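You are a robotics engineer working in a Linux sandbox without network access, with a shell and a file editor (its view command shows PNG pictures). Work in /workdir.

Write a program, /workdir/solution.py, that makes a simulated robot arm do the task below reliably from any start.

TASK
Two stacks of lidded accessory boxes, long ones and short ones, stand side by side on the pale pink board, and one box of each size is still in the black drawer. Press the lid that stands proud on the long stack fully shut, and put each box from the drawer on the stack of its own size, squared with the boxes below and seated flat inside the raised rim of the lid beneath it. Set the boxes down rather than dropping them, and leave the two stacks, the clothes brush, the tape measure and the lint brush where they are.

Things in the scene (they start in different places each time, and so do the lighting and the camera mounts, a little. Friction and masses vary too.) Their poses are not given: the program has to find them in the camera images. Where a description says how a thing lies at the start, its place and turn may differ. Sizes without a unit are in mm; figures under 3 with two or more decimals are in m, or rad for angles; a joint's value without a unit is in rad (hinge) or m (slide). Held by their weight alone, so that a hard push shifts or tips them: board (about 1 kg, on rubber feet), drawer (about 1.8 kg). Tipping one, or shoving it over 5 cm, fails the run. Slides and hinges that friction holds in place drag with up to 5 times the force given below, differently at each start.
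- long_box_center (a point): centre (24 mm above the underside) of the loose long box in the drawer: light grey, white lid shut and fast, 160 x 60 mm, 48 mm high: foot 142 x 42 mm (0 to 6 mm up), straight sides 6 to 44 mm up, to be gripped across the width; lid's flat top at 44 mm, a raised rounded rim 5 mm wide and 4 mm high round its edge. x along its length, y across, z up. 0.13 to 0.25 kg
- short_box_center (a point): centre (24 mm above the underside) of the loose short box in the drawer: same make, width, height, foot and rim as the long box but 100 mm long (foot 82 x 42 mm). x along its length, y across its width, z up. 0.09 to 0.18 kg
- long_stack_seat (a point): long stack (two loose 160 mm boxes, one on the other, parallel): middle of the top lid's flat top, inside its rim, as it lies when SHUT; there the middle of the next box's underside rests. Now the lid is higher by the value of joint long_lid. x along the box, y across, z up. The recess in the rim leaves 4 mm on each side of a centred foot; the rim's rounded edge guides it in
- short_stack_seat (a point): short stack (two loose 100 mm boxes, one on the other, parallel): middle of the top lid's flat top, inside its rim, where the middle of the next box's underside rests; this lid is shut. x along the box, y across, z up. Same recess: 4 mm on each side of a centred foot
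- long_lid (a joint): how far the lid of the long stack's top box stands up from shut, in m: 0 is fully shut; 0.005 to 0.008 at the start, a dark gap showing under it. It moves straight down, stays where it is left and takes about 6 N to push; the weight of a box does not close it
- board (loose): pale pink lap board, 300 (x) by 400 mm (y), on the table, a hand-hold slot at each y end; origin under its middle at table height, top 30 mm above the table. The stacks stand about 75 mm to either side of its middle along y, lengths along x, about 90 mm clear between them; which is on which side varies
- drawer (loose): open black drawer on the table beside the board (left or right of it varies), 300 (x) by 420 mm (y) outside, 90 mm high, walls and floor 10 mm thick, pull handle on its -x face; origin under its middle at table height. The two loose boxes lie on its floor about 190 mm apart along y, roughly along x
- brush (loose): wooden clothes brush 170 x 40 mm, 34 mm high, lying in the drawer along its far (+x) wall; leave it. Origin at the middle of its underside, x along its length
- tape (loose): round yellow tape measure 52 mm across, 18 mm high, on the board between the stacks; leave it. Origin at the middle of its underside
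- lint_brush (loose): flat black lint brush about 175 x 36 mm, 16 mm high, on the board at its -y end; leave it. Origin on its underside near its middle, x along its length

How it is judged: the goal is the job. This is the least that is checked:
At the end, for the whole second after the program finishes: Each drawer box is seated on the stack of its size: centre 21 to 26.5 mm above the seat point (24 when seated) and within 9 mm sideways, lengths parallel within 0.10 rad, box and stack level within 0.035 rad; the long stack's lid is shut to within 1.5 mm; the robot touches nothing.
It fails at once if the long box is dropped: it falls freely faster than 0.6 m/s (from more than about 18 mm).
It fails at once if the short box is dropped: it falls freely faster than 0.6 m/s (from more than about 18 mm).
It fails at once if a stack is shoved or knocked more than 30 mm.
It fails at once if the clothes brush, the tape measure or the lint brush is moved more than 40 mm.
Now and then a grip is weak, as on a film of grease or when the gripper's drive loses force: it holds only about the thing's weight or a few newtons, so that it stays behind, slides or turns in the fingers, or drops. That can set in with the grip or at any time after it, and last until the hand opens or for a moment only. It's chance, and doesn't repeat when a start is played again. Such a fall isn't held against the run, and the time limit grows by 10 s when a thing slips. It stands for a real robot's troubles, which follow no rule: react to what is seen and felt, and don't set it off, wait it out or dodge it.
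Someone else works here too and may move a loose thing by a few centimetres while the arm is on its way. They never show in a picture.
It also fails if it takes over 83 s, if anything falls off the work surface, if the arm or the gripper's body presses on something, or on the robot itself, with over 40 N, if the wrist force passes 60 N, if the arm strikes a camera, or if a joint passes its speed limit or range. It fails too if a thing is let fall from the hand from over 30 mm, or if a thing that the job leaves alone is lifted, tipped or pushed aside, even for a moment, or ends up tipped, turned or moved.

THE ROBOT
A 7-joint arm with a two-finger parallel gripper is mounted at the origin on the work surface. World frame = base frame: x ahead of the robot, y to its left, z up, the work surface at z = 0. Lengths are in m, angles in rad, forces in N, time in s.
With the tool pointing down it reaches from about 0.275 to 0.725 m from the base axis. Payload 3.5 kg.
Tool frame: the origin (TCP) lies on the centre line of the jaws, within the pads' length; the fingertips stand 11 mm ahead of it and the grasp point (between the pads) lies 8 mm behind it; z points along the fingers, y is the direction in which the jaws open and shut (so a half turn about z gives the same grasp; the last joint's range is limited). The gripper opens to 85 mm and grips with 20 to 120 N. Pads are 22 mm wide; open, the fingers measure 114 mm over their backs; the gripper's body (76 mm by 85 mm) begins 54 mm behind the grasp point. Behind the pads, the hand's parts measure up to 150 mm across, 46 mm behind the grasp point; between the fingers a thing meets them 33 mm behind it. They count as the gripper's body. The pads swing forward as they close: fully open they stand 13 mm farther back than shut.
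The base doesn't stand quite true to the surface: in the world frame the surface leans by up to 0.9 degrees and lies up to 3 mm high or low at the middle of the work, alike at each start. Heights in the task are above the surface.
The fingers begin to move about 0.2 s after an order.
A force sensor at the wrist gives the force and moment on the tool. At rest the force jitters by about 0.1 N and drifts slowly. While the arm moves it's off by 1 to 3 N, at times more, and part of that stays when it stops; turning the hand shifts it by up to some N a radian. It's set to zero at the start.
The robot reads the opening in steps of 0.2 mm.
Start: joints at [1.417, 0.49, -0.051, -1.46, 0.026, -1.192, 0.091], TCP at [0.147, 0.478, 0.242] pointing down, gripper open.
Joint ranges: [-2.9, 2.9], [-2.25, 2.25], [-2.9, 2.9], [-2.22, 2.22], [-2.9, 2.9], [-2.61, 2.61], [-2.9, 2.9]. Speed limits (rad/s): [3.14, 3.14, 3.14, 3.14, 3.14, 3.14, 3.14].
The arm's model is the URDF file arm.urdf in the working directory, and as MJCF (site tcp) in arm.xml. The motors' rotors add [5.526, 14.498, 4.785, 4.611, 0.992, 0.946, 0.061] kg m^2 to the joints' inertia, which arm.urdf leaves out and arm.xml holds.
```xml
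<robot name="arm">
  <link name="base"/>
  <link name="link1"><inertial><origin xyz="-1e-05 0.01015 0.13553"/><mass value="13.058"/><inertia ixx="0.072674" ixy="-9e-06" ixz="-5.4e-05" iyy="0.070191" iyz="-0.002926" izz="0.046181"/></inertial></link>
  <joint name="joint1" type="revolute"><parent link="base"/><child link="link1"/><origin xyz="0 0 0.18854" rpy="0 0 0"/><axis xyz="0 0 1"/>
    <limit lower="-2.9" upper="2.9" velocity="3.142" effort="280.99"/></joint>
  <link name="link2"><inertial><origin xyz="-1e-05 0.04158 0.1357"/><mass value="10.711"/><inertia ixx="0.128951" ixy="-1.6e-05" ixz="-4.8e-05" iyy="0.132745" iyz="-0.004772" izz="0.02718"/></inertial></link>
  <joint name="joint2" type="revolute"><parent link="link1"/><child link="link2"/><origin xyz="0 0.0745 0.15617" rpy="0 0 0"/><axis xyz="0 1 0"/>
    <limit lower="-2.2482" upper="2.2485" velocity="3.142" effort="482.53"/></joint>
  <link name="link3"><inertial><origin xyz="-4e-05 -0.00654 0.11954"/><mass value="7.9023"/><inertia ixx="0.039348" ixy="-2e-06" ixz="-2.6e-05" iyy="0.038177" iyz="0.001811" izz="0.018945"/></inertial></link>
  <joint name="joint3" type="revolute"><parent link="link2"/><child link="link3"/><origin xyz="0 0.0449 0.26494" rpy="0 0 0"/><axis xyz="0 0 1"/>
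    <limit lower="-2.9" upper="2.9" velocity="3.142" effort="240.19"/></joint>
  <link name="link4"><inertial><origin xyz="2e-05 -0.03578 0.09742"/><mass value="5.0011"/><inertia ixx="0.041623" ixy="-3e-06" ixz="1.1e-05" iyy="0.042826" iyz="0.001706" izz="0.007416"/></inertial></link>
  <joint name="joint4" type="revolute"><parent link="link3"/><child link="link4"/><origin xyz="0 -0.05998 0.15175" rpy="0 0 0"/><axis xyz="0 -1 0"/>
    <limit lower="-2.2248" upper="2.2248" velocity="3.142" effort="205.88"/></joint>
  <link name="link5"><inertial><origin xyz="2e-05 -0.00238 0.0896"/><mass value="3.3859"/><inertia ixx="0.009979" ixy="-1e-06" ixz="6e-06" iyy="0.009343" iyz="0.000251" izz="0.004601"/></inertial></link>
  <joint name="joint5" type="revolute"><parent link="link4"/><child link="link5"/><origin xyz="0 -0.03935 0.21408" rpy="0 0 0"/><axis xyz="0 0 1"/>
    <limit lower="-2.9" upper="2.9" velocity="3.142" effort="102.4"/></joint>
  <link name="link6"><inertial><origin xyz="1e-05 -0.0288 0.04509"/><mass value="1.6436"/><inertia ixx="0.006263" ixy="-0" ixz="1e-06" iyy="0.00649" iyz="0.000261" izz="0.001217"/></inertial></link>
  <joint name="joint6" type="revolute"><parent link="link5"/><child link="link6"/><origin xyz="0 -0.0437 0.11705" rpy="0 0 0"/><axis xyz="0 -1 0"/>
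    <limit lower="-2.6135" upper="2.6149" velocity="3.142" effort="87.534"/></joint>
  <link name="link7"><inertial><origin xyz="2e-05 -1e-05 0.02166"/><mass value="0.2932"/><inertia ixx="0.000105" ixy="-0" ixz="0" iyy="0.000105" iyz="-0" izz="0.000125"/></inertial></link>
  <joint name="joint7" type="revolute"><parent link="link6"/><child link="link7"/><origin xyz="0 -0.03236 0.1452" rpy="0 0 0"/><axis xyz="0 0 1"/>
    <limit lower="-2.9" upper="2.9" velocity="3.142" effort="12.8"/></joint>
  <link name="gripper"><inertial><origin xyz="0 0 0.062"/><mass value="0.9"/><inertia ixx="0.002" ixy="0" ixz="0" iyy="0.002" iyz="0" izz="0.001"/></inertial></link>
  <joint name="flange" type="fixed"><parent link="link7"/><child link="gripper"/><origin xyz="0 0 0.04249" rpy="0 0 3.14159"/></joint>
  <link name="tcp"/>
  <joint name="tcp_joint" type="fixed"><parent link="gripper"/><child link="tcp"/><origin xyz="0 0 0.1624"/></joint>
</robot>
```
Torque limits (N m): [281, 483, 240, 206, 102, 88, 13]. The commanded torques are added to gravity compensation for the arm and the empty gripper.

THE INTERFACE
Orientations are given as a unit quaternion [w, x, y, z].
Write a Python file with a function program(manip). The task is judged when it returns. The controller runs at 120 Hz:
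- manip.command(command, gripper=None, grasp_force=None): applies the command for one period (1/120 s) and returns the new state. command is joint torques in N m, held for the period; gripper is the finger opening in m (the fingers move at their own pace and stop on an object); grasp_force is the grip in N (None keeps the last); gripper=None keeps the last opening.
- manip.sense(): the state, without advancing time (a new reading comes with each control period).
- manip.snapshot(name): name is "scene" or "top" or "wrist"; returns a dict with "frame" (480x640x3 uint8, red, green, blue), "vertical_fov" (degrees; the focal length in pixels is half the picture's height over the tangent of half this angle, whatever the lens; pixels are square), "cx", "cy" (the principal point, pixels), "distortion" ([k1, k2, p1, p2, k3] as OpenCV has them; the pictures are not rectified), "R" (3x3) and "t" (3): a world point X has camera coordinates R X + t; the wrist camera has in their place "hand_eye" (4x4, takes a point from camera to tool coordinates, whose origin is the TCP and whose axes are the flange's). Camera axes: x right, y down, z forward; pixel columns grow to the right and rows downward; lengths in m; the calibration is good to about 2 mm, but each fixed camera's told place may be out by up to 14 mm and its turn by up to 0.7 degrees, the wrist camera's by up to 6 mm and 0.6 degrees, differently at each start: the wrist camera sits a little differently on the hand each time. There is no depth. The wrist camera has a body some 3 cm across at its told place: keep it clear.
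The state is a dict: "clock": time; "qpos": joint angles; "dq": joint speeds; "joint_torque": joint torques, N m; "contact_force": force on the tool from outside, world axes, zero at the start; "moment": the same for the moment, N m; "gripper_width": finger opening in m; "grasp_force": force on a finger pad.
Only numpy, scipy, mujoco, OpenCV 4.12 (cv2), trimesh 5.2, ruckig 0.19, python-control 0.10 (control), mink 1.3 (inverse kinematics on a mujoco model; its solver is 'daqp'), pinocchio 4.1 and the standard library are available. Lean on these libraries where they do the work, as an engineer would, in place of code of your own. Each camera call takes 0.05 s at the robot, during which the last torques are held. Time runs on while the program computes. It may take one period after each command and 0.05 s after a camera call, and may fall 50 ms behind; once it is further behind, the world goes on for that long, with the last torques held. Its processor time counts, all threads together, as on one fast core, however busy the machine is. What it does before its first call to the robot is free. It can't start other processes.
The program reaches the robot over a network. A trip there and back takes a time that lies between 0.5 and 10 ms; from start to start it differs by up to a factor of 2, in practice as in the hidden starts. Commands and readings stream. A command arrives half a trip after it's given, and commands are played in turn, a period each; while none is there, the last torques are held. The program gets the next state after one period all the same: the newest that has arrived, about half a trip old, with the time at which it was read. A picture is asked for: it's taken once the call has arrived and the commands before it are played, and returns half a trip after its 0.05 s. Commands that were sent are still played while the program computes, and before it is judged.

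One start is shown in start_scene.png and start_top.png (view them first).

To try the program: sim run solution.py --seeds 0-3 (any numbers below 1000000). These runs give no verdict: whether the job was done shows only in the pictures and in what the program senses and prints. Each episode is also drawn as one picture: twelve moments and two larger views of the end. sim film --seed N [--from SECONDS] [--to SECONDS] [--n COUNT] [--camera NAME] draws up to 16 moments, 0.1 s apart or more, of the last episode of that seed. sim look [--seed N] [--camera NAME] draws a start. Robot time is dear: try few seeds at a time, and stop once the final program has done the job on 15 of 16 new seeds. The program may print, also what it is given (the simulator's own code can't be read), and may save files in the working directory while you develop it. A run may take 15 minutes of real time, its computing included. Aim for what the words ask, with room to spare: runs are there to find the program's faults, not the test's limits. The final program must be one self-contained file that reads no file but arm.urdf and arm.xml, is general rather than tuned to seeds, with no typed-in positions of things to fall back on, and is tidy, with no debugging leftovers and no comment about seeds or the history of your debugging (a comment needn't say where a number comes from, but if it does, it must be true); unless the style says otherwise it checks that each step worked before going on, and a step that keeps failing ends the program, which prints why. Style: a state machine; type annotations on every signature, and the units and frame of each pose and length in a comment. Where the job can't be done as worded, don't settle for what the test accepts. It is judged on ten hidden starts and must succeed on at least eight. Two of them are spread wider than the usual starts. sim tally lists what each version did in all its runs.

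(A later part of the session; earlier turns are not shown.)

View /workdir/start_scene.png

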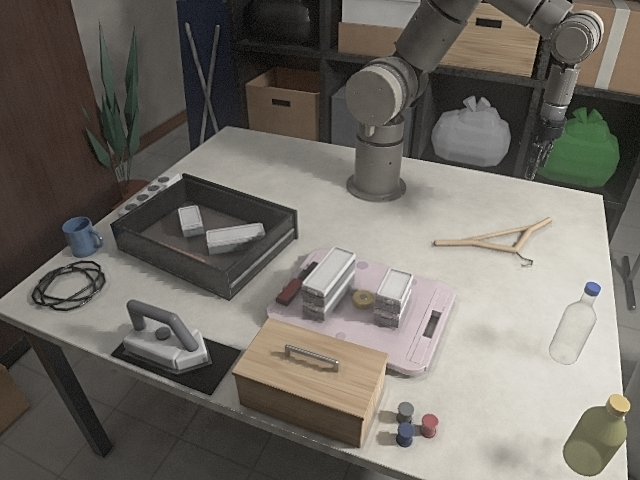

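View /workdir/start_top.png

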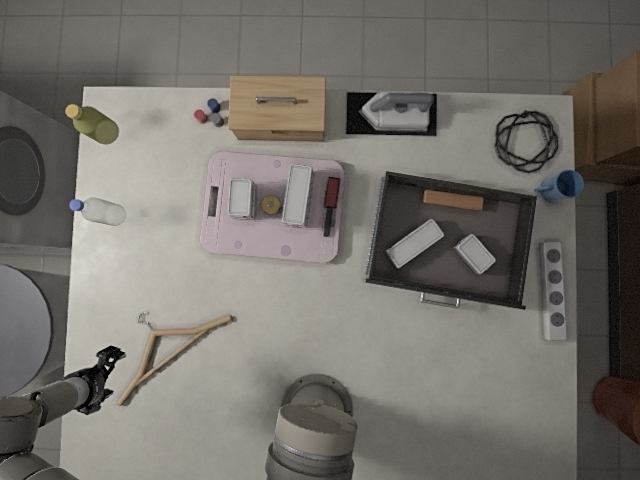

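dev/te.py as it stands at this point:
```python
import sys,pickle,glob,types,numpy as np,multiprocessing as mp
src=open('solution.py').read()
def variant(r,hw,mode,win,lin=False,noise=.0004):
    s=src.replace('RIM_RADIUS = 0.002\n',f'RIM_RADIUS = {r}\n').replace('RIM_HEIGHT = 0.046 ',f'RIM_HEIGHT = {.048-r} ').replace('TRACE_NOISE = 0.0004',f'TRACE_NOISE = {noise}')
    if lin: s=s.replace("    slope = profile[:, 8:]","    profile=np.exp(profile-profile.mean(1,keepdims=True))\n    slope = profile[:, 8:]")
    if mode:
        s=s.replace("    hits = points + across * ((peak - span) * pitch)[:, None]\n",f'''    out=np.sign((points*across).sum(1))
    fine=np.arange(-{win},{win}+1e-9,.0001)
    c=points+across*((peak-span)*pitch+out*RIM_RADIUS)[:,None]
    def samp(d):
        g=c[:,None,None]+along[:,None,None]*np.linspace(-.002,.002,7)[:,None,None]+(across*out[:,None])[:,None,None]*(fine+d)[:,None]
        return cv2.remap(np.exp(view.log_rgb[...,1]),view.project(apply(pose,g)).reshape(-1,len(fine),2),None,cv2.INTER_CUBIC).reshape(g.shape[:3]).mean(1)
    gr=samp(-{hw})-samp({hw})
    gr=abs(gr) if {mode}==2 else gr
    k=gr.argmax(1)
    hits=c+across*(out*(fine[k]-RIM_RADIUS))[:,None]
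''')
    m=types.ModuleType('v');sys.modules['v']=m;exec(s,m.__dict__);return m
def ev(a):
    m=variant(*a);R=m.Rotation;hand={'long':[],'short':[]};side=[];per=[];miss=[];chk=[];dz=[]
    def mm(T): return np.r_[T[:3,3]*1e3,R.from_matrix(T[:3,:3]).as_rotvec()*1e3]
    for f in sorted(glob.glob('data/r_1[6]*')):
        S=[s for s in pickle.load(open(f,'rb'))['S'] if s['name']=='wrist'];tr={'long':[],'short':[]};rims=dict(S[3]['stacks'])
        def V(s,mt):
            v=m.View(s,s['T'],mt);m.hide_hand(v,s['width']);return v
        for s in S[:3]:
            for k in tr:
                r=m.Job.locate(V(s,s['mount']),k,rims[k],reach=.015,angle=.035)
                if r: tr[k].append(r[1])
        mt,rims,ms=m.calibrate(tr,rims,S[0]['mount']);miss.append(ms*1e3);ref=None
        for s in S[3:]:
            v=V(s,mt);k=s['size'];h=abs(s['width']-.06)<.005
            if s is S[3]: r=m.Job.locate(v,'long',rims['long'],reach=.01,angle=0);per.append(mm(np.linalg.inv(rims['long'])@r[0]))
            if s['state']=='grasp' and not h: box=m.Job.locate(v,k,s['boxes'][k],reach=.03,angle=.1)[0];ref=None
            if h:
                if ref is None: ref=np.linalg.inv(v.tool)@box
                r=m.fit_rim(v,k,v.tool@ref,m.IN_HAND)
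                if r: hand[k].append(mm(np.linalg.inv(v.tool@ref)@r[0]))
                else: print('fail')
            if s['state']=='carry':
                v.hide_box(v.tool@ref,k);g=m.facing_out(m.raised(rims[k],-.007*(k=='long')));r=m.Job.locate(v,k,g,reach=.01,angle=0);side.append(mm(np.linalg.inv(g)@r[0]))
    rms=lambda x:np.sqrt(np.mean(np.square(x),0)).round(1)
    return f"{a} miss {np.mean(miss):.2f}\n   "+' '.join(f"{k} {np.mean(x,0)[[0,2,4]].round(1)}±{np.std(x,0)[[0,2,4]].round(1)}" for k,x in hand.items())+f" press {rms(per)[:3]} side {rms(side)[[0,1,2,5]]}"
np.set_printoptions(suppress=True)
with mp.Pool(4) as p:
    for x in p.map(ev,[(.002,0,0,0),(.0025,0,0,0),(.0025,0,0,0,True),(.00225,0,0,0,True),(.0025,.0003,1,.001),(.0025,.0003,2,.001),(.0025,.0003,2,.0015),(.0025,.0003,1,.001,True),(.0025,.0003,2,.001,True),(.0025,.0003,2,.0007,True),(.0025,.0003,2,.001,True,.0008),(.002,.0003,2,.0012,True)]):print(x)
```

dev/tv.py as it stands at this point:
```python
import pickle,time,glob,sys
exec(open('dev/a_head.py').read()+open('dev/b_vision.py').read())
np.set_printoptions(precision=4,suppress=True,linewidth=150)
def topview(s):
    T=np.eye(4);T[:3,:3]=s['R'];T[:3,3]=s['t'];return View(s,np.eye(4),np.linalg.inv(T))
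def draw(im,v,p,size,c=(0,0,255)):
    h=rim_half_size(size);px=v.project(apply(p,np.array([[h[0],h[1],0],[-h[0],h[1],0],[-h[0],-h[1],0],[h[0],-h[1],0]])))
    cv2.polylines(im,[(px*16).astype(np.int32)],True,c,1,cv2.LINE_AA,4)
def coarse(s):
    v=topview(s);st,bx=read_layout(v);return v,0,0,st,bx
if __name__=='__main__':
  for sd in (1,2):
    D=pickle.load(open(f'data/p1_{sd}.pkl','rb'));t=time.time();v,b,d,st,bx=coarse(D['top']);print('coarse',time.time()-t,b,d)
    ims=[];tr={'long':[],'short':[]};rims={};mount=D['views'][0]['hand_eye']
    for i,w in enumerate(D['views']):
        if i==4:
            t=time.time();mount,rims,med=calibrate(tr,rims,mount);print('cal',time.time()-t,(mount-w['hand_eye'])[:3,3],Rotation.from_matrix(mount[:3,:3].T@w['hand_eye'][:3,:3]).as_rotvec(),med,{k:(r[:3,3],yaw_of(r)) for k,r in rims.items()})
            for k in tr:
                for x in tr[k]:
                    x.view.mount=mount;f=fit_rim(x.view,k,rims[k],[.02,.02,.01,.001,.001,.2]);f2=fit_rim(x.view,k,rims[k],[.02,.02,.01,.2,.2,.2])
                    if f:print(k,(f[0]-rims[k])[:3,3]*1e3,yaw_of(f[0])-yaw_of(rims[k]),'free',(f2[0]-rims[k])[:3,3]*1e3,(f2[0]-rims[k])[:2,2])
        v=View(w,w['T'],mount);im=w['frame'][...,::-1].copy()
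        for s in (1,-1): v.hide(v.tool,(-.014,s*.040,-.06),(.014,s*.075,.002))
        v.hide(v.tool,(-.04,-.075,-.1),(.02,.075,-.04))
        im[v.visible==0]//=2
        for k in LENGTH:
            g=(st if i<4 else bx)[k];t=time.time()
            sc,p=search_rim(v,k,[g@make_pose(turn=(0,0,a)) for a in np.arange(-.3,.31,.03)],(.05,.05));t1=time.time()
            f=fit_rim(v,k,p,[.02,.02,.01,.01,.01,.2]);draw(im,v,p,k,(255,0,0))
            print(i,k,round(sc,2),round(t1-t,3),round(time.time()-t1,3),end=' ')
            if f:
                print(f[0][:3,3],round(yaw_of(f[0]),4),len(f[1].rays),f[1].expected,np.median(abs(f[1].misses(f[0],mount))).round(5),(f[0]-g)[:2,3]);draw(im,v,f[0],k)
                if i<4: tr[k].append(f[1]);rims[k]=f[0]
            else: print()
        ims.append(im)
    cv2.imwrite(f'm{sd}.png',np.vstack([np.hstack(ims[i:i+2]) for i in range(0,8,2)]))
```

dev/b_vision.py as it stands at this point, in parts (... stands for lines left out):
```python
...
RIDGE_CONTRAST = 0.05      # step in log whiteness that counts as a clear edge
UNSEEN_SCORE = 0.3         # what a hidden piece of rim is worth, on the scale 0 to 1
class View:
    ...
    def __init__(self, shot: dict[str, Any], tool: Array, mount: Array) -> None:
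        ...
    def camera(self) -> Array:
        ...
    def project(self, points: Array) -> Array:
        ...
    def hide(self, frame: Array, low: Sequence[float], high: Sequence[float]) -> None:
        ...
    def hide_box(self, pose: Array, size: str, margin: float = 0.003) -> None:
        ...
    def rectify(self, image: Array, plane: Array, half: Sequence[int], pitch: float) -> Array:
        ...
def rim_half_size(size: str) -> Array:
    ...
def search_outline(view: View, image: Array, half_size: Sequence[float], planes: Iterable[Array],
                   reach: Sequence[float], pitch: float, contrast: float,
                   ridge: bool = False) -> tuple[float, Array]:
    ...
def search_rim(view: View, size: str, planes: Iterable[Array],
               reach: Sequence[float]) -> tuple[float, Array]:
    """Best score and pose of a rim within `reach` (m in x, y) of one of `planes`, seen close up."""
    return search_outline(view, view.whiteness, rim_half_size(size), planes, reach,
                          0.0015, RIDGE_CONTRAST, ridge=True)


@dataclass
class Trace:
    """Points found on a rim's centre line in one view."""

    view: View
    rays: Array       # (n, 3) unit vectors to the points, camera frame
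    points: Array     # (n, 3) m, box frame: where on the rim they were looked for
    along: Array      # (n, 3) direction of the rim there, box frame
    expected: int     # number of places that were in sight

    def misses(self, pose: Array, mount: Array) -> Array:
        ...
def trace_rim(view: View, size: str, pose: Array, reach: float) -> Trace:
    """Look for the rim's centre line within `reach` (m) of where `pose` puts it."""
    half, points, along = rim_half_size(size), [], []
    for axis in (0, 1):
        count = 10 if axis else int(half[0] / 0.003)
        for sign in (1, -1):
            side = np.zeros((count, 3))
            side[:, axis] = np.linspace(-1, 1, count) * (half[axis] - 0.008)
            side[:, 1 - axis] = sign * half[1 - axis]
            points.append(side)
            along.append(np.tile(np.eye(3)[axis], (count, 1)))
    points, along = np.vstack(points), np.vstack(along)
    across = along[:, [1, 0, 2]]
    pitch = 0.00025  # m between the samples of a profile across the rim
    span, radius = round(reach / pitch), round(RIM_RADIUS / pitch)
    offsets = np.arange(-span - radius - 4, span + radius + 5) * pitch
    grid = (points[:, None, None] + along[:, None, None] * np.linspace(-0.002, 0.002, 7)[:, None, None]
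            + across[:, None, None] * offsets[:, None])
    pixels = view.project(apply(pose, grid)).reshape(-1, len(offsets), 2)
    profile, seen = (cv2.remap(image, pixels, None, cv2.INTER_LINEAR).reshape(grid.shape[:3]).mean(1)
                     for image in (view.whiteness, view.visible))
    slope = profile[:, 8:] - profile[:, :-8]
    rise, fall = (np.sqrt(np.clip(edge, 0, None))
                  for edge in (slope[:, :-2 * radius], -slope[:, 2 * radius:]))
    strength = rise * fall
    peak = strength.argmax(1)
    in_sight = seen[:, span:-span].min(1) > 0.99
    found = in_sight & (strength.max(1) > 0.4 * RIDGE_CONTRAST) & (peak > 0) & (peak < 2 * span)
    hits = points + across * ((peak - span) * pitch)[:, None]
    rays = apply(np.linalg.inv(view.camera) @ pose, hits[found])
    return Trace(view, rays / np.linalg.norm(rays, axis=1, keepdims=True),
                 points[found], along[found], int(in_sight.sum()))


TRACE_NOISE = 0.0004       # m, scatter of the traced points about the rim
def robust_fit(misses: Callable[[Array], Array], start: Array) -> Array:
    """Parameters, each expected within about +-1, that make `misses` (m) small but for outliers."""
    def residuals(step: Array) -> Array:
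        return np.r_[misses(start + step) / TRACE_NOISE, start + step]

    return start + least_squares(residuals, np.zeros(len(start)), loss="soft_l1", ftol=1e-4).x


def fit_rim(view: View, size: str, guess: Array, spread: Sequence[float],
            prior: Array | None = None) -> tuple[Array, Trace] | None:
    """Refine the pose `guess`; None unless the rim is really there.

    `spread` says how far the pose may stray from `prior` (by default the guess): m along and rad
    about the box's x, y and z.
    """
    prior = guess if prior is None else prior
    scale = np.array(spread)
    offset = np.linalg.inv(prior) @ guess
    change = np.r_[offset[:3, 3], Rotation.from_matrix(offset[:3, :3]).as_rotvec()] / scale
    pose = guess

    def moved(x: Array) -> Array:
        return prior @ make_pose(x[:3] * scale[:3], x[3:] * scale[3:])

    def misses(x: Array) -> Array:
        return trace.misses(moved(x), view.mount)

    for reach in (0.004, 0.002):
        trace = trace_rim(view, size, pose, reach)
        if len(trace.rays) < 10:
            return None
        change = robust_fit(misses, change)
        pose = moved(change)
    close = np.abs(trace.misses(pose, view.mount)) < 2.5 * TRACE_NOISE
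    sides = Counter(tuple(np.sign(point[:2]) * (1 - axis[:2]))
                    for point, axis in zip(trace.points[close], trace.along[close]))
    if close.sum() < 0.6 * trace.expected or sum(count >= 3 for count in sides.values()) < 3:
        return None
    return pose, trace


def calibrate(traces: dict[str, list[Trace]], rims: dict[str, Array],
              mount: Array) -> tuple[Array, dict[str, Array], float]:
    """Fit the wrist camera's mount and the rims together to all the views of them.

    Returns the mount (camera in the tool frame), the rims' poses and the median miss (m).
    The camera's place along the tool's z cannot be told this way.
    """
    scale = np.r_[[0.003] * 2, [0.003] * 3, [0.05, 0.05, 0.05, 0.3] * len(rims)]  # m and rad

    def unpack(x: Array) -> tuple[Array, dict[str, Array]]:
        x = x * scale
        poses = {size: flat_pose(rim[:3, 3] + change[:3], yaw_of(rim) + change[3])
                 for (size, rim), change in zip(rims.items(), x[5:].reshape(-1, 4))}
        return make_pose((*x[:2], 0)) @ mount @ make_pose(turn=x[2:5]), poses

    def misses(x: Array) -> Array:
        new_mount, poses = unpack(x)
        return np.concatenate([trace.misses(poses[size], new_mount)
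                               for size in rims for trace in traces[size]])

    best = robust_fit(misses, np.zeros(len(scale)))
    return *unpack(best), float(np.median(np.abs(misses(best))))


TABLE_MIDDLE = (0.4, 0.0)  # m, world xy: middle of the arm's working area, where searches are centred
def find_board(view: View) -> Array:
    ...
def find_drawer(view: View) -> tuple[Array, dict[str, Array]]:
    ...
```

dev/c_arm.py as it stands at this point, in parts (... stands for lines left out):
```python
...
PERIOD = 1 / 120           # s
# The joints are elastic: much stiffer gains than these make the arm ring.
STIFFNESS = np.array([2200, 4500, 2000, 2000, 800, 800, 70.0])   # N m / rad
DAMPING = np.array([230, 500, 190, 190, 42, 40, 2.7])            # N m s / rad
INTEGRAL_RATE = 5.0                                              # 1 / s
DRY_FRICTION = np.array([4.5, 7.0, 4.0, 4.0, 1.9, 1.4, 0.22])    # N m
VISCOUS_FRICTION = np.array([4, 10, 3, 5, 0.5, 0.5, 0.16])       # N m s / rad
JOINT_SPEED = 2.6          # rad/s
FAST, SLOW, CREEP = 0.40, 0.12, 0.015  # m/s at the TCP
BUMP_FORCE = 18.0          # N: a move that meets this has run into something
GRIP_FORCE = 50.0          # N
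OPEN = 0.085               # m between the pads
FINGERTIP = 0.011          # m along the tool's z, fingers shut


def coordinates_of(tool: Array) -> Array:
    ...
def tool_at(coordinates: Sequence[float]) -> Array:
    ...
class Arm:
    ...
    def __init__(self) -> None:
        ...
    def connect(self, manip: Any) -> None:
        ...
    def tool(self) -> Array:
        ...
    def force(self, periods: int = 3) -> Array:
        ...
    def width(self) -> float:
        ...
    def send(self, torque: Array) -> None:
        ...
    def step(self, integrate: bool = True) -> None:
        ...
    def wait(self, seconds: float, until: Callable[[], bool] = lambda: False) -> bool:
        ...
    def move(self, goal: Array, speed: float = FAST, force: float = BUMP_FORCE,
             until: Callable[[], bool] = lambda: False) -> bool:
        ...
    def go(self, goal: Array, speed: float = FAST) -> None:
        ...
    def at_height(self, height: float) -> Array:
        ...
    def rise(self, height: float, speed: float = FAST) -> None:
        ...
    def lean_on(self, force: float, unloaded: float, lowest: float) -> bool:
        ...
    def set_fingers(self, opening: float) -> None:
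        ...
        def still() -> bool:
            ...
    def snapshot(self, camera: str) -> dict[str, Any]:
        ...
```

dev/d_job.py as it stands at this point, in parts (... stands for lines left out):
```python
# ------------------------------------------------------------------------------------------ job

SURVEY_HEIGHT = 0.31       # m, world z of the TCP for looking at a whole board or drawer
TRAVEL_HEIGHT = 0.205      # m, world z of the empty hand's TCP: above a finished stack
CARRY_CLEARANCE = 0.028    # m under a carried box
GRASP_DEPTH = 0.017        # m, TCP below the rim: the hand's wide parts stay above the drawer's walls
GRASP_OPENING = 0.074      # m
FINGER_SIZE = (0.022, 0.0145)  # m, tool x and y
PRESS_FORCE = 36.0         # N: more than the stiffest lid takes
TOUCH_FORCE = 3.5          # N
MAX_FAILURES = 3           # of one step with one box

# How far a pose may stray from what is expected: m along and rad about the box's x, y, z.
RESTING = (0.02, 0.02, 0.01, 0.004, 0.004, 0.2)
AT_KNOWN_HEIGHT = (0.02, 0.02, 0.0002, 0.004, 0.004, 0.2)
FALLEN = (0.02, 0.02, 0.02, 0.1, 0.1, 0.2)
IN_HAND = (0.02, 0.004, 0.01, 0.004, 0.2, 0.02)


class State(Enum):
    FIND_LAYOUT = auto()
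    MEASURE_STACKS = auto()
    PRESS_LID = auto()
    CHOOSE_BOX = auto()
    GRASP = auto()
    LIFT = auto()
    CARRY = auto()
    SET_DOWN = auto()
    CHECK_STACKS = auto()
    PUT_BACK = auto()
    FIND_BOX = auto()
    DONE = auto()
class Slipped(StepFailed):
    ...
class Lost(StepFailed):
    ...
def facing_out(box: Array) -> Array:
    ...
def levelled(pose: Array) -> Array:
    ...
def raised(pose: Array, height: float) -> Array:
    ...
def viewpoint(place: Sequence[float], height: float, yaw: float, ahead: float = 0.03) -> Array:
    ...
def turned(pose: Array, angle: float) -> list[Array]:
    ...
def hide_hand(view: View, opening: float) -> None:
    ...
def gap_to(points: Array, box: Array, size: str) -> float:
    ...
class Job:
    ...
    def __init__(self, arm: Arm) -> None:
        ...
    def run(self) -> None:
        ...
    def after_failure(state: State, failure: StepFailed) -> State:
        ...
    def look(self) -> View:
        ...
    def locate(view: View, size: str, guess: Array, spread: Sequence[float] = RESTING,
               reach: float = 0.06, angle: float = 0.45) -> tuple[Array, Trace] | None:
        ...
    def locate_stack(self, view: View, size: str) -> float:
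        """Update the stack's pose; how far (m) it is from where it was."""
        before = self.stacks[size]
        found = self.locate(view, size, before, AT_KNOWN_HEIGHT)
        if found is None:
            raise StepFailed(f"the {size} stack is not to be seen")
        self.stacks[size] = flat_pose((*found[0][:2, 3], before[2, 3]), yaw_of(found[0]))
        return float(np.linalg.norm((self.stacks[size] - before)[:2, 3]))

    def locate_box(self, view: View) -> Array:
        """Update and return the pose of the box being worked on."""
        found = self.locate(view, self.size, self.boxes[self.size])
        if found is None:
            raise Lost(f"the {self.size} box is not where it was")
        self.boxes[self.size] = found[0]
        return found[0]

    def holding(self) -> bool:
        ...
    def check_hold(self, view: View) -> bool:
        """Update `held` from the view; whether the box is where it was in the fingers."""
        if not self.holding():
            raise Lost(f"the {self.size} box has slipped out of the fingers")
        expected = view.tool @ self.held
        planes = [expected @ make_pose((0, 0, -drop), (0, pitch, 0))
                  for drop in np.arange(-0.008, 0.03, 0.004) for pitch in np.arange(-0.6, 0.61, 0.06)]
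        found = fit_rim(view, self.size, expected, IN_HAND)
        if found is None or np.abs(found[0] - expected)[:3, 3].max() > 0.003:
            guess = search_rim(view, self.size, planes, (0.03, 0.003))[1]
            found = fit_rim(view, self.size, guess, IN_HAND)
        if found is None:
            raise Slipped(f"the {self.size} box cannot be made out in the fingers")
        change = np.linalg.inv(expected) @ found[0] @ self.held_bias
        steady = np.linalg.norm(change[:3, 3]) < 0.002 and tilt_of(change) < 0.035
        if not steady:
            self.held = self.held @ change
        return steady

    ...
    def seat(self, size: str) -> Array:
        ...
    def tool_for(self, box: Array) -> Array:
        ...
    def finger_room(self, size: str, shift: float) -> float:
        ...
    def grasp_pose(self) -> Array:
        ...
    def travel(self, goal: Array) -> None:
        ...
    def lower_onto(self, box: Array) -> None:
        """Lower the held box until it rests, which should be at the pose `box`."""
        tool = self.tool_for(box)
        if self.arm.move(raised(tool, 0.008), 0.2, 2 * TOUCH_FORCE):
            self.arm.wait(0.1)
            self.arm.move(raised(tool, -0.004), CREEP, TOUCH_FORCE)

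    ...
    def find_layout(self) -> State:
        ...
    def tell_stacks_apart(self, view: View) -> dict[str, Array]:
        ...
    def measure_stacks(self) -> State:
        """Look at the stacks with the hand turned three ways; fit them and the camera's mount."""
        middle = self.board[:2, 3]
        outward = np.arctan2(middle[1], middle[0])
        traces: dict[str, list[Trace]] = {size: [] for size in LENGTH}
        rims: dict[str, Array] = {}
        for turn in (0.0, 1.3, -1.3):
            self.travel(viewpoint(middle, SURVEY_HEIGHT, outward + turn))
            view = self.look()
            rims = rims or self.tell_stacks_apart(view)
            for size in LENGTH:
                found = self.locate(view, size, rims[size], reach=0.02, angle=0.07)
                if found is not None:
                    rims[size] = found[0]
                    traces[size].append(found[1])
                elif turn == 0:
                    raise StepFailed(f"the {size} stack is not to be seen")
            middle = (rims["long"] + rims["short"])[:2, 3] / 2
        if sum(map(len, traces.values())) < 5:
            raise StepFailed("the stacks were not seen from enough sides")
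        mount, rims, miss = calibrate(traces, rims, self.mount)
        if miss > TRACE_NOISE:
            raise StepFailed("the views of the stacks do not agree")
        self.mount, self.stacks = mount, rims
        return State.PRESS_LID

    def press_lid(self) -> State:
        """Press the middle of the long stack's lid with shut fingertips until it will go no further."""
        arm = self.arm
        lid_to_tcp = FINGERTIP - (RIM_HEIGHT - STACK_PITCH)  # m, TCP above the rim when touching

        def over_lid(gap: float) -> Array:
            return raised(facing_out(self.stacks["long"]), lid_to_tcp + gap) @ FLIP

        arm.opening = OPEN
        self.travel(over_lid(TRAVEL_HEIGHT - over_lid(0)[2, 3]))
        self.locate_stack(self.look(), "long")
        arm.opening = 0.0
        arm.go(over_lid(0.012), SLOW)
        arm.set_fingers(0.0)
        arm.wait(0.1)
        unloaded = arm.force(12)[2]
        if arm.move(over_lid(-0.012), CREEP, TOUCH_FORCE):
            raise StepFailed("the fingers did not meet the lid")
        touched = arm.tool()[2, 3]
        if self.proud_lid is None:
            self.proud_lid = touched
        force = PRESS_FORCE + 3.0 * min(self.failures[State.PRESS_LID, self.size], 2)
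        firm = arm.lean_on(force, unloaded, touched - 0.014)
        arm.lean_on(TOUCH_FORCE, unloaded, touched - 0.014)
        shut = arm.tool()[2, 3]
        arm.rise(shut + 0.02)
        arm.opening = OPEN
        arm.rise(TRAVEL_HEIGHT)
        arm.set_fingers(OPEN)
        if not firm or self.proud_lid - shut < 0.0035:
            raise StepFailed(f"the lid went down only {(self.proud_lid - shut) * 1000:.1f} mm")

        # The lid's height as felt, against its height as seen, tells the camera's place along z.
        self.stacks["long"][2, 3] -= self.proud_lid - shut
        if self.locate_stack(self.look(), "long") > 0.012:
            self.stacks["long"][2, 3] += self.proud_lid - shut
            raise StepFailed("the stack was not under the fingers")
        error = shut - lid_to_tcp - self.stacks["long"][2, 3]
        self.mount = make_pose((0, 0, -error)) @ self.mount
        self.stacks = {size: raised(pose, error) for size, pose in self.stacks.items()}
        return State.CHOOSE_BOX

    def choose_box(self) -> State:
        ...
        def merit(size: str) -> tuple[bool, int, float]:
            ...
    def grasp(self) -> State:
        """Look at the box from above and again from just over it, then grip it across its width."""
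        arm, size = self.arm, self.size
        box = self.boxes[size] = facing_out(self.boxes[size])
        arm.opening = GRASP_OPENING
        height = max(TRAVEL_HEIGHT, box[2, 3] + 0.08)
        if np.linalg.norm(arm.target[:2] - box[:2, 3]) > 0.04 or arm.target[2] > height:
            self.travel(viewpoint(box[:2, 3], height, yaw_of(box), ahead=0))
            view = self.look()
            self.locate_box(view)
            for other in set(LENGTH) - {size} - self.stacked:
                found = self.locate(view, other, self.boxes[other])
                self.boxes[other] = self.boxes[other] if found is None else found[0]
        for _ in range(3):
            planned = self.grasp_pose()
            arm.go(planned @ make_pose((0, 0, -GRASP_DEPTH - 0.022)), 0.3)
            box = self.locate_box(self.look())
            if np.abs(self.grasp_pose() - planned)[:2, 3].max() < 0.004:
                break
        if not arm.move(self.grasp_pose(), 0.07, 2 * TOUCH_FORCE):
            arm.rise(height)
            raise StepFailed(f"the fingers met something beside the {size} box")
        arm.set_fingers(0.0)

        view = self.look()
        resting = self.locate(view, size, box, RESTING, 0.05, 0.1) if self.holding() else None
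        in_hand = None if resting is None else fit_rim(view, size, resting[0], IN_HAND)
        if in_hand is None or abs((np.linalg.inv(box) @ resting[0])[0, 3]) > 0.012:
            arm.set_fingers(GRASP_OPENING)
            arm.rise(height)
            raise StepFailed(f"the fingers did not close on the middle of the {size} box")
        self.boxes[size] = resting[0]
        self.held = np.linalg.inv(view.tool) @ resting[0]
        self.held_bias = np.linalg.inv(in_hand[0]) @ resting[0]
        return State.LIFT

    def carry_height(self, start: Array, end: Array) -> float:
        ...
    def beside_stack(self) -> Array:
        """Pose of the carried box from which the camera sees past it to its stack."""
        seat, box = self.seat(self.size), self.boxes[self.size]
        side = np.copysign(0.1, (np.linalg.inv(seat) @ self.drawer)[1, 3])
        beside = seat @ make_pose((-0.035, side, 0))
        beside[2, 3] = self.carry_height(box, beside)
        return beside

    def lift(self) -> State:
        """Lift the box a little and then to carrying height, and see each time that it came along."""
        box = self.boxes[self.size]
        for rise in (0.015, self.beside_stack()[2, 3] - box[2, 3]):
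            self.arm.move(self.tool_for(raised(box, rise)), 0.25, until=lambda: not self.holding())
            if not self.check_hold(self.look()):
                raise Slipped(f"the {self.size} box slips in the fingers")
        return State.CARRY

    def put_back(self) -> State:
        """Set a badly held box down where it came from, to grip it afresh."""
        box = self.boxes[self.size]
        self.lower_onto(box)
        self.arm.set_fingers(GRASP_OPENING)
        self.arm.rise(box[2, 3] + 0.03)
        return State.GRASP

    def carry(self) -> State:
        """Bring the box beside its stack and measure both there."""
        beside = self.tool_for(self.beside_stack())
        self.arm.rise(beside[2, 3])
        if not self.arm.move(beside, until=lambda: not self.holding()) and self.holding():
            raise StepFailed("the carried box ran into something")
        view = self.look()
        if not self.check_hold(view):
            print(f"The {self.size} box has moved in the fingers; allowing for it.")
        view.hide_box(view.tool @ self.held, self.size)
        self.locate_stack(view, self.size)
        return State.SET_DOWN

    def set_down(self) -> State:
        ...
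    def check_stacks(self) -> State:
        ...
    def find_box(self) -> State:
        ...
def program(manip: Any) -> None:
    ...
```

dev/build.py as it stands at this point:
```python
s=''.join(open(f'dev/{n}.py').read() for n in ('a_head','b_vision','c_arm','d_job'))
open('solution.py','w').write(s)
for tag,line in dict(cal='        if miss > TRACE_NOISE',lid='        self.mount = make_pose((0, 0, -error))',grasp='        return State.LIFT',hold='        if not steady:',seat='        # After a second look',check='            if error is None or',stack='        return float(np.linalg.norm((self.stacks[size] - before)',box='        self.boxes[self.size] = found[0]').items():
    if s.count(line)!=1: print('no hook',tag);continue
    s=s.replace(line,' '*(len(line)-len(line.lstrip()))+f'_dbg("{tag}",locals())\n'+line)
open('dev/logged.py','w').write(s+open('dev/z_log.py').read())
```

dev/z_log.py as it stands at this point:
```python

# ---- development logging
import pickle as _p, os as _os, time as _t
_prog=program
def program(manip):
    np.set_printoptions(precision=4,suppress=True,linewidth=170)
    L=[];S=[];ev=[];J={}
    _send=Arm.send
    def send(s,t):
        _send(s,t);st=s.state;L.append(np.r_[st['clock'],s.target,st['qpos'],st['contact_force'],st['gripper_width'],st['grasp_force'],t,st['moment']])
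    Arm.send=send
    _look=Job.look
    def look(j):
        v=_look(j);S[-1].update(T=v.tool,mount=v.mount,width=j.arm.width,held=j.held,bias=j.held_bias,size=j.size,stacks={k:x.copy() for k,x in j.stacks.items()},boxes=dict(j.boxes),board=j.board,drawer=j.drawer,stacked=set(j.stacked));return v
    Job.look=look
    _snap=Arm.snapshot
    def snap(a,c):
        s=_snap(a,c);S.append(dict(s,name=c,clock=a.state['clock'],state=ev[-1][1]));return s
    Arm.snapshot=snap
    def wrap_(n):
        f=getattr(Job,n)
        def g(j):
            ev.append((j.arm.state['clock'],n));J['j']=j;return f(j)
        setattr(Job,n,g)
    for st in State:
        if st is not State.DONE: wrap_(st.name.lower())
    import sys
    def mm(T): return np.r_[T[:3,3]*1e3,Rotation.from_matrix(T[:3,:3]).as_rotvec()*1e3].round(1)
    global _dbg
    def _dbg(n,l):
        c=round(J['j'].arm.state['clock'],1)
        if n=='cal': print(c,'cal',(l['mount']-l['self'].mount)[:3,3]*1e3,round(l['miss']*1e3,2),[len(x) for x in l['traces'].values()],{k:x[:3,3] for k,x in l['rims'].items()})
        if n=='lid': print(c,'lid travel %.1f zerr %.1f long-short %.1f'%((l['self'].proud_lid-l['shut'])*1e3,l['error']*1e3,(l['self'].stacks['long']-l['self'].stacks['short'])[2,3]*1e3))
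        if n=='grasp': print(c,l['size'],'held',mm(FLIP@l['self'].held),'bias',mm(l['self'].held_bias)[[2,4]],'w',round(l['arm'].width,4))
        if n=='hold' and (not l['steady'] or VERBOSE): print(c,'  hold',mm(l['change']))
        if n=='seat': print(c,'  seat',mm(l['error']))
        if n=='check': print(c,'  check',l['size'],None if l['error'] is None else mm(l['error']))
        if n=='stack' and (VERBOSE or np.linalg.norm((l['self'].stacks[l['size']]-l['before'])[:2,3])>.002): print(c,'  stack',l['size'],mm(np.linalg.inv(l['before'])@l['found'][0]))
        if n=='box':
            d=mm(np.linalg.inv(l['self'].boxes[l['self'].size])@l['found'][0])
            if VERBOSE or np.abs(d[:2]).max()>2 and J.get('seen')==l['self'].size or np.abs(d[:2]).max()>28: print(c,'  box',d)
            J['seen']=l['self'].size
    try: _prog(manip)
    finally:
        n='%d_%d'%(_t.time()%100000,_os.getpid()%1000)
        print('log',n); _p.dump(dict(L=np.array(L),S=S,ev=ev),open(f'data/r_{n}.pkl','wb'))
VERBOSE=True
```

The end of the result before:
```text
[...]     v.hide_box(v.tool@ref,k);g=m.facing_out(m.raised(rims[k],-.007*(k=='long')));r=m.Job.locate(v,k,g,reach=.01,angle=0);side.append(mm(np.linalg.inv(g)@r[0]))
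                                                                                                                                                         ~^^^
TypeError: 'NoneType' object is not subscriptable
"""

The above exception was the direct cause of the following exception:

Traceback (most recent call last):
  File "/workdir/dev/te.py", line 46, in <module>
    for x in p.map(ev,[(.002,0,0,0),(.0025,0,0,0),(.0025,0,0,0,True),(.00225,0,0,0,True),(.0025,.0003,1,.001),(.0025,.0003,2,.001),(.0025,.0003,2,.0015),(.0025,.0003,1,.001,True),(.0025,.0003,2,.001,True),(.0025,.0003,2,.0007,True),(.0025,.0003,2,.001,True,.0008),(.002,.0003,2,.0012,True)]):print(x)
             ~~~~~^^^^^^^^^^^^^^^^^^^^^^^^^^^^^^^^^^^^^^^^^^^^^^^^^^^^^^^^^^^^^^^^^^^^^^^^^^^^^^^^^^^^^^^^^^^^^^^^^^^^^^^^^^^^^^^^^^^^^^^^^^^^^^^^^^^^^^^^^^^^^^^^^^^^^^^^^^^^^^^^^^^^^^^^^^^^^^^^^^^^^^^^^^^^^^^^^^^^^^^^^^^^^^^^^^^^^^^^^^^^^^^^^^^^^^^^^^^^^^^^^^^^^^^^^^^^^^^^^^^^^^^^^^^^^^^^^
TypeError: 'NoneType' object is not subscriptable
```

```bash
cd /workdir; sed -i 's/reach=.01,angle=0);side.append(mm(np.linalg.inv(g)@r\[0\]))/reach=.01,angle=0);side.append(mm(np.linalg.inv(g)@r[0])) if r else print(a,"side fail",f,k)/' dev/te.py; OMP_NUM_THREADS=1 python3 dev/te.py
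```

```text
(0.0025, 0.0003, 1, 0.001) side fail data/r_16668_454.pkl long
fail
(0.0025, 0.0003, 1, 0.001, True) side fail data/r_16668_454.pkl long
(0.0025, 0.0003, 2, 0.001) side fail data/r_16668_454.pkl long
(0.0025, 0.0003, 2, 0.001, True) side fail data/r_16668_454.pkl long
fail
(0.0025, 0.0003, 2, 0.0015) side fail data/r_16668_454.pkl long
fail
(0.002, 0.0003, 2, 0.0012, True) side fail data/r_16668_454.pkl long
(0.002, 0, 0, 0) miss 0.16
   long [  0.3  -1.5 -17.3]±[0.3 0.6 9.3] short [  0.1  -1.8 -30.3]±[ 0.6  0.7 21.9] press [0.7 0.7 0.5] side [1.  1.5 1.4 3.6]
(0.0025, 0, 0, 0) miss 0.21
   long [-0.1 -1.8 -9.2]±[ 0.7  0.7 16.1] short [  0.1  -1.9 -24.9]±[ 1.   0.9 50.8] press [0.5 1.  1. ] side [ 0.9  1.5  1.8 15.4]
(0.0025, 0, 0, 0, True) miss 0.21
   long [ -0.1  -1.8 -12. ]±[ 0.7  0.6 15.2] short [  0.2  -1.8 -24.1]±[ 1.   0.8 46.8] press [0.5 1.1 1.2] side [ 0.9  1.4  1.7 15.4]
(0.00225, 0, 0, 0, True) miss 0.15
   long [  0.1  -1.8 -22.6]±[ 0.5  0.6 14.9] short [  0.3  -2.  -38.1]±[ 0.7  0.8 31.4] press [0.5 0.7 0.5] side [0.9 1.  1.2 4.4]
(0.0025, 0.0003, 1, 0.001) miss 0.27
   long [-0.1 -0.7 -2.1]±[ 0.6  0.9 15.2] short [  0.2  -0.9 -24.4]±[ 0.8  0.6 26.7] press [0.9 1.4 0.9] side [ 0.9  1.9  2.6 10.4]
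(0.0025, 0.0003, 2, 0.001) miss 0.27
   long [-0.  -0.7 -2.1]±[ 0.5  0.8 14.3] short [  0.3  -1.  -35.1]±[ 1.   0.6 45.4] press [0.9 1.4 0.9] side [ 0.8  2.   2.6 12.2]
(0.0025, 0.0003, 2, 0.0015) miss 0.27
   long [-0.  -0.8 -5.3]±[ 0.5  0.7 14.5] short [  0.4  -1.1 -31.5]±[ 0.7  0.6 20.9] press [0.9 1.5 0.6] side [1.  1.8 2.7 9.6]
(0.0025, 0.0003, 1, 0.001, True) miss 0.28
   long [-0.  -0.7 -1.8]±[ 0.6  0.9 14.5] short [  0.3  -1.1 -36. ]±[ 1.1  0.6 46.1] press [1.  1.5 0.9] side [ 0.9  1.9  2.9 11.9]
(0.0025, 0.0003, 2, 0.001, True) miss 0.28
   long [ 0.  -0.7 -2.4]±[ 0.6  0.9 15.1] short [  0.2  -1.1 -28. ]±[ 0.8  0.6 20.4] press [1.  1.5 1. ] side [0.9 1.9 2.5 9.5]
(0.0025, 0.0003, 2, 0.0007, True) miss 0.28
   long [ 0.  -0.8 -5.4]±[ 0.6  0.8 14.5] short [  0.4  -1.1 -34.9]±[ 0.9  0.7 50.9] press [0.8 1.2 1.2] side [ 1.1  1.6  2.6 18.7]
(0.0025, 0.0003, 2, 0.001, True, 0.0008) miss 0.33
   long [ 0.1 -0.6  1.7]±[ 0.7  0.9 17.1] short [  0.5  -1.1 -34.3]±[ 1.1  0.7 43.2] press [0.7 1.3 0.6] side [ 0.9  1.8  2.4 16. ]
(0.002, 0.0003, 2, 0.0012, True) miss 0.24
   long [ 0.2 -0.8 -4.8]±[ 0.2  0.6 14.2] short [  0.2  -1.4 -34.8]±[ 0.6  0.9 23.5] press [1.1 1.5 0.9] side [1.  2.7 2.3 5.5]
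```

```bash
cd /workdir; python3 - <<'E'
def sub(s,a,b):
    assert s.count(a)==1,a
    return s.replace(a,b)
s=open('dev/b_vision.py').read()
s=sub(s,"    expected: int     # number of places that were in sight\n","    sides: Array      # (n,) which of the four sides they are on\n    in_sight: Array   # (4,) how many places on each side were in sight\n")
s=sub(s,"    points, along = np.vstack(points), np.vstack(along)\n","    sides = np.repeat(np.arange(4), [len(side) for side in points])\n    points, along = np.vstack(points), np.vstack(along)\n")
s=sub(s,"points[found], along[found], int(in_sight.sum()))","points[found], along[found], sides[found], np.bincount(sides[in_sight], minlength=4))")
a=s.index("    sides = Counter(");b=s.index("    return pose, trace")
s=s[:a]+'''    support = np.bincount(trace.sides[close], minlength=4)
    if (support.sum() < 0.55 * trace.in_sight.sum() or np.sum(support >= 3) < 3
            or np.any(support < 0.3 * trace.in_sight - 1.5)):
        return None
'''+s[b:]
a=s.index("def fit_rim");b=s.index("    def misses(x: Array) -> Array:\n        return trace.misses(moved")
s=s[:a]+'''def fit_rim(view: View, size: str, guess: Array, spread: Sequence[float]) -> tuple[Array, Trace] | None:
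    """Refine the pose `guess`; None unless the rim is really there.

    `spread` says how far the pose may stray from the guess: m along and rad about its x, y and z.
    """
    pose, change = guess, np.zeros(6)

    def moved(x: Array) -> Array:
        return guess @ make_pose(*np.split(x * spread, 2))

'''+s[b:]
s=sub(s,"the rims' poses and the median miss (m).","the rims' poses, and how far (m) the worst\n    view is off.")
s=sub(s,"    view is off.\n    The camera's","    view is off. The camera's")
s=sub(s,"    return *unpack(best), float(np.median(np.abs(misses(best))))","""    mount, rims = unpack(best)
    return mount, rims, max(float(np.mean(np.abs(trace.misses(rims[size], mount))))
                            for size in rims for trace in traces[size])""")
open('dev/b_vision.py','w').write(s)

s=open('dev/c_arm.py').read()
s=sub(s,"FAST, SLOW, CREEP = 0.40, 0.12, 0.015  # m/s at the TCP","FAST, SLOW, CREEP = 0.40, 0.05, 0.015  # m/s at the TCP: in the open, near things, into contact")
open('dev/c_arm.py','w').write(s)

s=open('dev/d_job.py').read()
s=sub(s,"CARRY_CLEARANCE = 0.028","CARRY_CLEARANCE = 0.033")
s=s.replace("0.004, 0.004, 0.2)","0.0005, 0.0005, 0.2)").replace("(0.02, 0.02, 0.0002,","(0.02, 0.02, 0.0001,").replace("IN_HAND = (0.02, 0.004, 0.01, 0.004, 0.2, 0.02)","IN_HAND = (0.02, 0.004, 0.01, 0.0005, 0.2, 0.005)")
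s=sub(s,'''        self.stacks[size] = flat_pose((*found[0][:2, 3], before[2, 3]), yaw_of(found[0]))
        return float(np.linalg.norm((self.stacks[size] - before)[:2, 3]))
''','''        shift, turn = (found[0] - before)[:2, 3], wrap(yaw_of(found[0]) - yaw_of(before))
        moved = float(np.linalg.norm(shift) + abs(turn) * LENGTH[size] / 2)
        weight = 1.0 if moved > 0.0045 else 0.3  # one view is less exact than those before it
        self.stacks[size] = flat_pose(before[:3, 3] + weight * np.r_[shift, 0],
                                      yaw_of(before) + weight * turn)
        return moved
''')
s=sub(s,"found = self.locate(view, self.size, self.boxes[self.size])\n","found = self.locate(view, self.size, self.boxes[self.size], reach=0.08, angle=0.6)\n")
s=sub(s,"steady = np.linalg.norm(change[:3, 3]) < 0.002 and tilt_of(change) < 0.035","steady = np.abs(change[:3, 3]).max() < 0.003 and tilt_of(change) * LENGTH[self.size] / 2 < 0.004")
s=sub(s,'''        if self.arm.move(raised(tool, 0.008), 0.2, 2 * TOUCH_FORCE):
''','''        if self.arm.target[2] > tool[2, 3] + 0.05 and not self.arm.move(raised(tool, 0.03), FAST, 8.0):
            return
        if self.arm.move(raised(tool, 0.007), SLOW, 2 * TOUCH_FORCE):
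''')
s=sub(s,"        if miss > TRACE_NOISE:","        if miss > 0.001 or np.abs(mount - self.mount)[:3, 3].max() > 0.01:")
s=sub(s,"arm.go(over_lid(0.012), SLOW)","arm.go(over_lid(0.012), 0.12)")
s=sub(s,"self.proud_lid - shut < 0.0035","self.proud_lid - shut < 0.003")
s=sub(s,"arm.go(planned @ make_pose((0, 0, -GRASP_DEPTH - 0.022)), 0.3)","arm.go(planned @ make_pose((0, 0, -GRASP_DEPTH - HOVER)))")
s=sub(s,"GRASP_OPENING = ","HOVER = 0.050              # m, TCP above the rim for the last look: fingertips above those walls\nGRASP_OPENING = ")
s=sub(s,"arm.move(self.grasp_pose(), 0.07,","arm.move(self.grasp_pose(), SLOW,")
s=sub(s,"self.arm.rise(box[2, 3] + 0.03)","self.arm.rise(box[2, 3] + HOVER)")
s=sub(s,'''        self.held = np.linalg.inv(view.tool) @ resting[0]
        self.held_bias = np.linalg.inv(in_hand[0]) @ resting[0]
''','''        x, _, z = apply(np.linalg.inv(view.tool), resting[0][:3, 3])
        self.held = make_pose((x, 0, z)) @ FLIP  # the pads centre the box and square it
        self.held_bias = np.linalg.inv(in_hand[0]) @ view.tool @ self.held
''')
s=sub(s,"side = np.copysign(0.1, (np","aside = 0.1 + 0.02 * self.failures[State.CARRY, self.size]  # m\n        side = np.copysign(aside, (np")
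s=sub(s,'''        self.locate_stack(view, self.size)
        return State.SET_DOWN''','''        if self.locate_stack(view, self.size) > 0.015:
            raise StepFailed(f"the {self.size} stack has been moved")
        return State.SET_DOWN''')
s=sub(s,'''                raise Slipped(f"the {self.size} box slips in the fingers")
''','''                raise Slipped(f"the {self.size} box slips in the fingers")
            if self.arm.state["grasp_force"] < GRIP_FORCE / 3:
                raise Slipped(f"the grip on the {self.size} box is weak")
''')
open('dev/d_job.py','w').write(s)
s=open('dev/build.py').read()
s=s.replace("miss > TRACE_NOISE","miss > 0.001").replace("'        return float(np.linalg.norm((self.stacks[size] - before)'","'        return moved\\n'")
open('dev/build.py','w').write(s)
s=open('dev/z_log.py').read()
s=s.replace("np.linalg.norm((l['self'].stacks[l['size']]-l['before'])[:2,3])>.002","l['moved']>.0025").replace("VERBOSE=True","VERBOSE=False").replace("if n=='hold' and (not l['steady'] or VERBOSE)","if n=='hold' and (not l['steady'] or VERBOSE or tilt_of(l['change'])>.045)").replace(",{k:x[:3,3] for k,x in l['rims'].items()})",")")
open('dev/z_log.py','w').write(s)
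E
python3 dev/build.py; sim run dev/logged.py --seeds 7-14
```

```text
seed 7: ran (46.95 s, 1.0 s of it while the program computed)
  peaks (forces smoothed over 0.04 s; joint_speed as a share of its limit): {'wrist_N': 36.17, 'joint_speed': 0.56}
  printed:
    7.1 cal [-3.5707  3.043   0.    ] 0.31 [3, 3]
    14.0 lid travel 6.6 zerr 0.3 long-short 1.2
    19.5 long held [-0.1  0.  16.   0.   0.   0. ] bias [ 1.  28.2] w 0.059
    25.6   seat [ 0.1  0.2  0.4  0.6 -0.7  0.1]
    27.6   check long [ 0.1  0.2  0.1 -0.   0.  -0.6]
    32.7 short held [-0.7  0.  15.4  0.   0.   0. ] bias [ 0.3 16.3] w 0.0599
    33.3   hold [ -0.1   0.1 -13.9  -0.1   2.3  -3.2]
    33.3 s, LIFT: the short box slips in the fingers
    38.1 short held [-0.9  0.  15.6  0.   0.   0. ] bias [0.2 9.6] w 0.059
    43.4   seat [ 0.2 -0.1 -0.   0.  -0.5 -0.2]
    45.5   check long [-0.   1.  -0.6 -0.1  0.1 -1.3]
    45.5   check short [ 1.6  0.2  0.8  0.  -0.  -6.9]
    Done: the lid is shut and both boxes are on their stacks.
    log 17064_224
seed 8: ran (12.13 s, 0.48 s of it while the program computed)
  peaks (forces smoothed over 0.04 s; joint_speed as a share of its limit): {'wrist_N': 1.5, 'joint_speed': 0.56}
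  printed:
    8.2 cal [0.5269 2.2389 0.    ] 0.36 [3, 3]
    10.2 s, PRESS_LID: the long stack is not to be seen
    10.4 s, PRESS_LID: the long stack is not to be seen
    10.6 s, PRESS_LID: the long stack is not to be seen
    10.8 s, PRESS_LID: the long stack is not to be seen
    Giving up: PRESS_LID keeps failing.
    log 16957_226
seed 9: ran (29.32 s, 0.68 s of it while the program computed)
  peaks (forces smoothed over 0.04 s; joint_speed as a share of its limit): {'wrist_N': 35.99, 'joint_speed': 0.98}
  printed:
    7.2 cal [-3.1627 -2.5326  0.    ] 0.42 [3, 3]
    14.1 lid travel 7.8 zerr -0.2 long-short -2.0
    18.7 short held [-1.2  0.  16.4  0.   0.   0. ] bias [ 0.3 19.6] w 0.0592
    22.0   hold [  0.1   0.7  -3.2  -1.  -83.5   3.3]
    The short box has moved in the fingers; allowing for it.
    22.8 s, SET_DOWN: the box did not get over its stack
    23.0 s, CARRY: the carried box ran into something
    23.0 s, CARRY: the carried box ran into something
    24.3   hold [-1.4 -0.1 -1.1 -0.8 77.4  4.5]
    25.6   hold [-1.2 -0.3 -1.  -0.7 72.1  1.9]
    25.6   seat [-25.9  -3.2  15.9 -68.1  32.5  69.4]
    25.6 s, SET_DOWN: the box is off its seat by [-25.9  -3.2  15.9] mm
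    27.0   hold [-1.4 -0.1 -1.2 -0.8 76.8  4.4]
    27.7 s, SET_DOWN: the box did not get over its stack
    27.9 s, CARRY: the carried box ran into something
    28.0 s, CARRY: the carried box ran into something
    Giving up: CARRY keeps failing.
    log 17005_230
seed 10: ran (42.73 s, 0.53 s of it while the program computed)
  peaks (forces smoothed over 0.04 s; joint_speed as a share of its limit): {'wrist_N': 36.52, 'joint_speed': 0.6}
  printed:
    7.6 cal [2.0615 4.4002 0.    ] 0.44 [3, 3]
    14.7 lid travel 5.8 zerr 4.1 long-short -1.3
    20.1 long held [-0.4  0.  15.8  0.   0.   0. ] bias [0.2 6.3] w 0.059
    26.2   seat [ 0.1 -0.5  0.1 -0.2 -0.8 -0.6]
    28.3   check long [-0.3 -0.1 -0.1 -0.   0.1 -1.8]
    33.2 short held [-0.4  0.  15.2  0.   0.   0. ] bias [ 0.9 60.9] w 0.059
    36.2   hold [-2.   0.3 -0.3 -0.2 53.3 11.4]
    36.2 s, CARRY: the short stack is not to be seen
    36.8   hold [-1.4  0.4 -0.5 -0.2 48.3  9.8]
    39.3   seat [ 0.1 -0.3  0.3 -0.7 -0.4  0.4]
    41.4   check long [ 0.3 -0.1  0.8  0.  -0.  -0.2]
    41.4   check short [ 0.3  0.9 -0.1 -0.1  0.   3.5]
    Done: the lid is shut and both boxes are on their stacks.
    log 17033_228
seed 11: ran (46.28 s, 1.37 s of it while the program computed)
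  peaks (forces smoothed over 0.04 s; joint_speed as a share of its limit): {'wrist_N': 36.39, 'joint_speed': 0.59}
  printed:
    8.0 cal [-0.2417  6.4385  0.    ] 0.33 [3, 3]
    15.0 lid travel 6.8 zerr 3.3 long-short -2.1
    20.3 long held [-1.   0.  15.6  0.   0.   0. ] bias [ 0.7 25. ] w 0.059
    24.2 s, CARRY: the long stack is not to be seen
    24.9 s, CARRY: the long stack is not to be seen
    25.5   stack long [-3.  -1.9 -0.1  0.5  0.  -4.5]
    28.0   seat [-0.1 -0.4  1.6 -0.4 -0.4 -1.1]
    30.0   check long [  1.4  -1.5  -1.   -0.    0.1 -10.6]
    35.6 short held [-1.4  0.  16.4  0.   0.   0. ] bias [ 0.4 30. ] w 0.059
    39.6 s, CARRY: the short stack is not to be seen
    40.2   stack short [-3.3 -2.8 -0.1  0.2  0.  -3.4]
    42.7   seat [ 0.1 -0.3  0.2 -0.6 -0.3  0.1]
    44.9   check long [  1.2  -0.9  -1.   -0.   -0.1 -11.7]
    44.9   check short [ 2.9 -0.3 -0.2 -0.   0.  -8.7]
    Done: the lid is shut and both boxes are on their stacks.
    log 17084_206
seed 12: ran (41.2 s, 0.5 s of it while the program computed)
  peaks (forces smoothed over 0.04 s; joint_speed as a share of its limit): {'wrist_N': 37.57, 'joint_speed': 0.57}
  printed:
    6.8 cal [-3.7021  1.2722  0.    ] 0.21 [3, 3]
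    13.7 lid travel 7.5 zerr -2.7 long-short 3.1
    18.8 long held [-0.5  0.  15.6  0.   0.   0. ] bias [ 0.6 19.8] w 0.059
    22.2   hold [ 0.5 -0.2  0.2  1.  46.4 15.4]
    24.6   seat [ 0.3  0.1 -0.4  0.4 -1.   0.2]
    26.7   check long [ 1.3 -0.6  0.4 -0.   0.   1.4]
    32.0 short held [-0.7  0.  14.4  0.   0.   0. ] bias [ 0.5 24.9] w 0.059
    35.4   hold [-0.4  0.1  0.  -0.6 49.   9.7]
    37.8   seat [ 0.3 -0.2  1.  -0.5 -0.7  0.4]
    39.8   check long [ 1.4  0.5 -0.8 -0.   0.  -1.4]
    39.8   check short [ 0.7 -0.1  1.6 -0.  -0.   0.9]
    Done: the lid is shut and both boxes are on their stacks.
    log 17133_218
seed 13: ran (42.05 s, 0.8 s of it while the program computed)
  peaks (forces smoothed over 0.04 s; joint_speed as a share of its limit): {'wrist_N': 35.78, 'joint_speed': 0.57}
  printed:
    7.2 cal [-1.577  -1.2152  0.    ] 0.3 [3, 3]
    14.3 lid travel 8.0 zerr -2.1 long-short 2.0
    19.4 long held [-0.6  0.  16.   0.   0.   0. ] bias [ 0.8 19.5] w 0.059
    25.3   seat [ 0.1  0.3 -0.1  0.5 -0.8  0.4]
    27.3   check long [ 0.9  0.   0.1 -0.   0.  -3.4]
    32.8 short held [-0.7  0.  16.1  0.   0.   0. ] bias [-0.1 -8.4] w 0.059
    38.5   hold [ 0.6  0.6 -5.2  1.1  8.3  2.3]
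    38.5   seat [ 1.1  0.6 -0.1  1.3  7.   2. ]
    40.7   check long [ 1.3  0.8  0.2 -0.1  0.1 -3. ]
    40.7   check short [ 1.1  0.   0.9 -0.  -0.  -4.9]
    Done: the lid is shut and both boxes are on their stacks.
    log 17167_123
seed 14: ran (41.13 s, 0.44 s of it while the program computed)
  peaks (forces smoothed over 0.04 s; joint_speed as a share of its limit): {'wrist_N': 35.85, 'joint_speed': 0.57}
  printed:
    6.8 cal [ 1.4009 -0.8745  0.    ] 0.17 [3, 3]
    13.5 lid travel 5.2 zerr -0.3 long-short 2.2
    18.6 long held [-0.2  0.  15.1  0.   0.   0. ] bias [0.3 8.9] w 0.059
    24.5   seat [ 0.1  0.2 -0.5  0.5 -0.7  0.3]
    26.5   check long [-0.1 -0.  -0.   0.   0.   1.5]
    31.9 short held [ 0.1  0.  15.3  0.   0.   0. ] bias [ 0.7 46. ] w 0.059
    37.7   seat [ 0.3 -0.3  0.3 -0.7 -0.9 -0.1]
    39.8   check long [-0.3  0.7  0.3 -0.1  0.1 -1.3]
    39.8   check short [ 0.8  0.2  1.4 -0.1 -0.   5. ]
    Done: the lid is shut and both boxes are on their stacks.
    log 17193_67
seed 7 drawn, picture: /workdir/pics/film_15_7.png
seed 8 drawn, picture: /workdir/pics/film_15_8.png
seed 9 drawn, picture: /workdir/pics/film_15_9.png
seed 10 drawn, picture: /workdir/pics/film_15_10.png
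seed 11 drawn, picture: /workdir/pics/film_15_11.png
seed 12 drawn, picture: /workdir/pics/film_15_12.png
seed 13 drawn, picture: /workdir/pics/film_15_13.png
seed 14 drawn, picture: /workdir/pics/film_15_14.png
8 run
```

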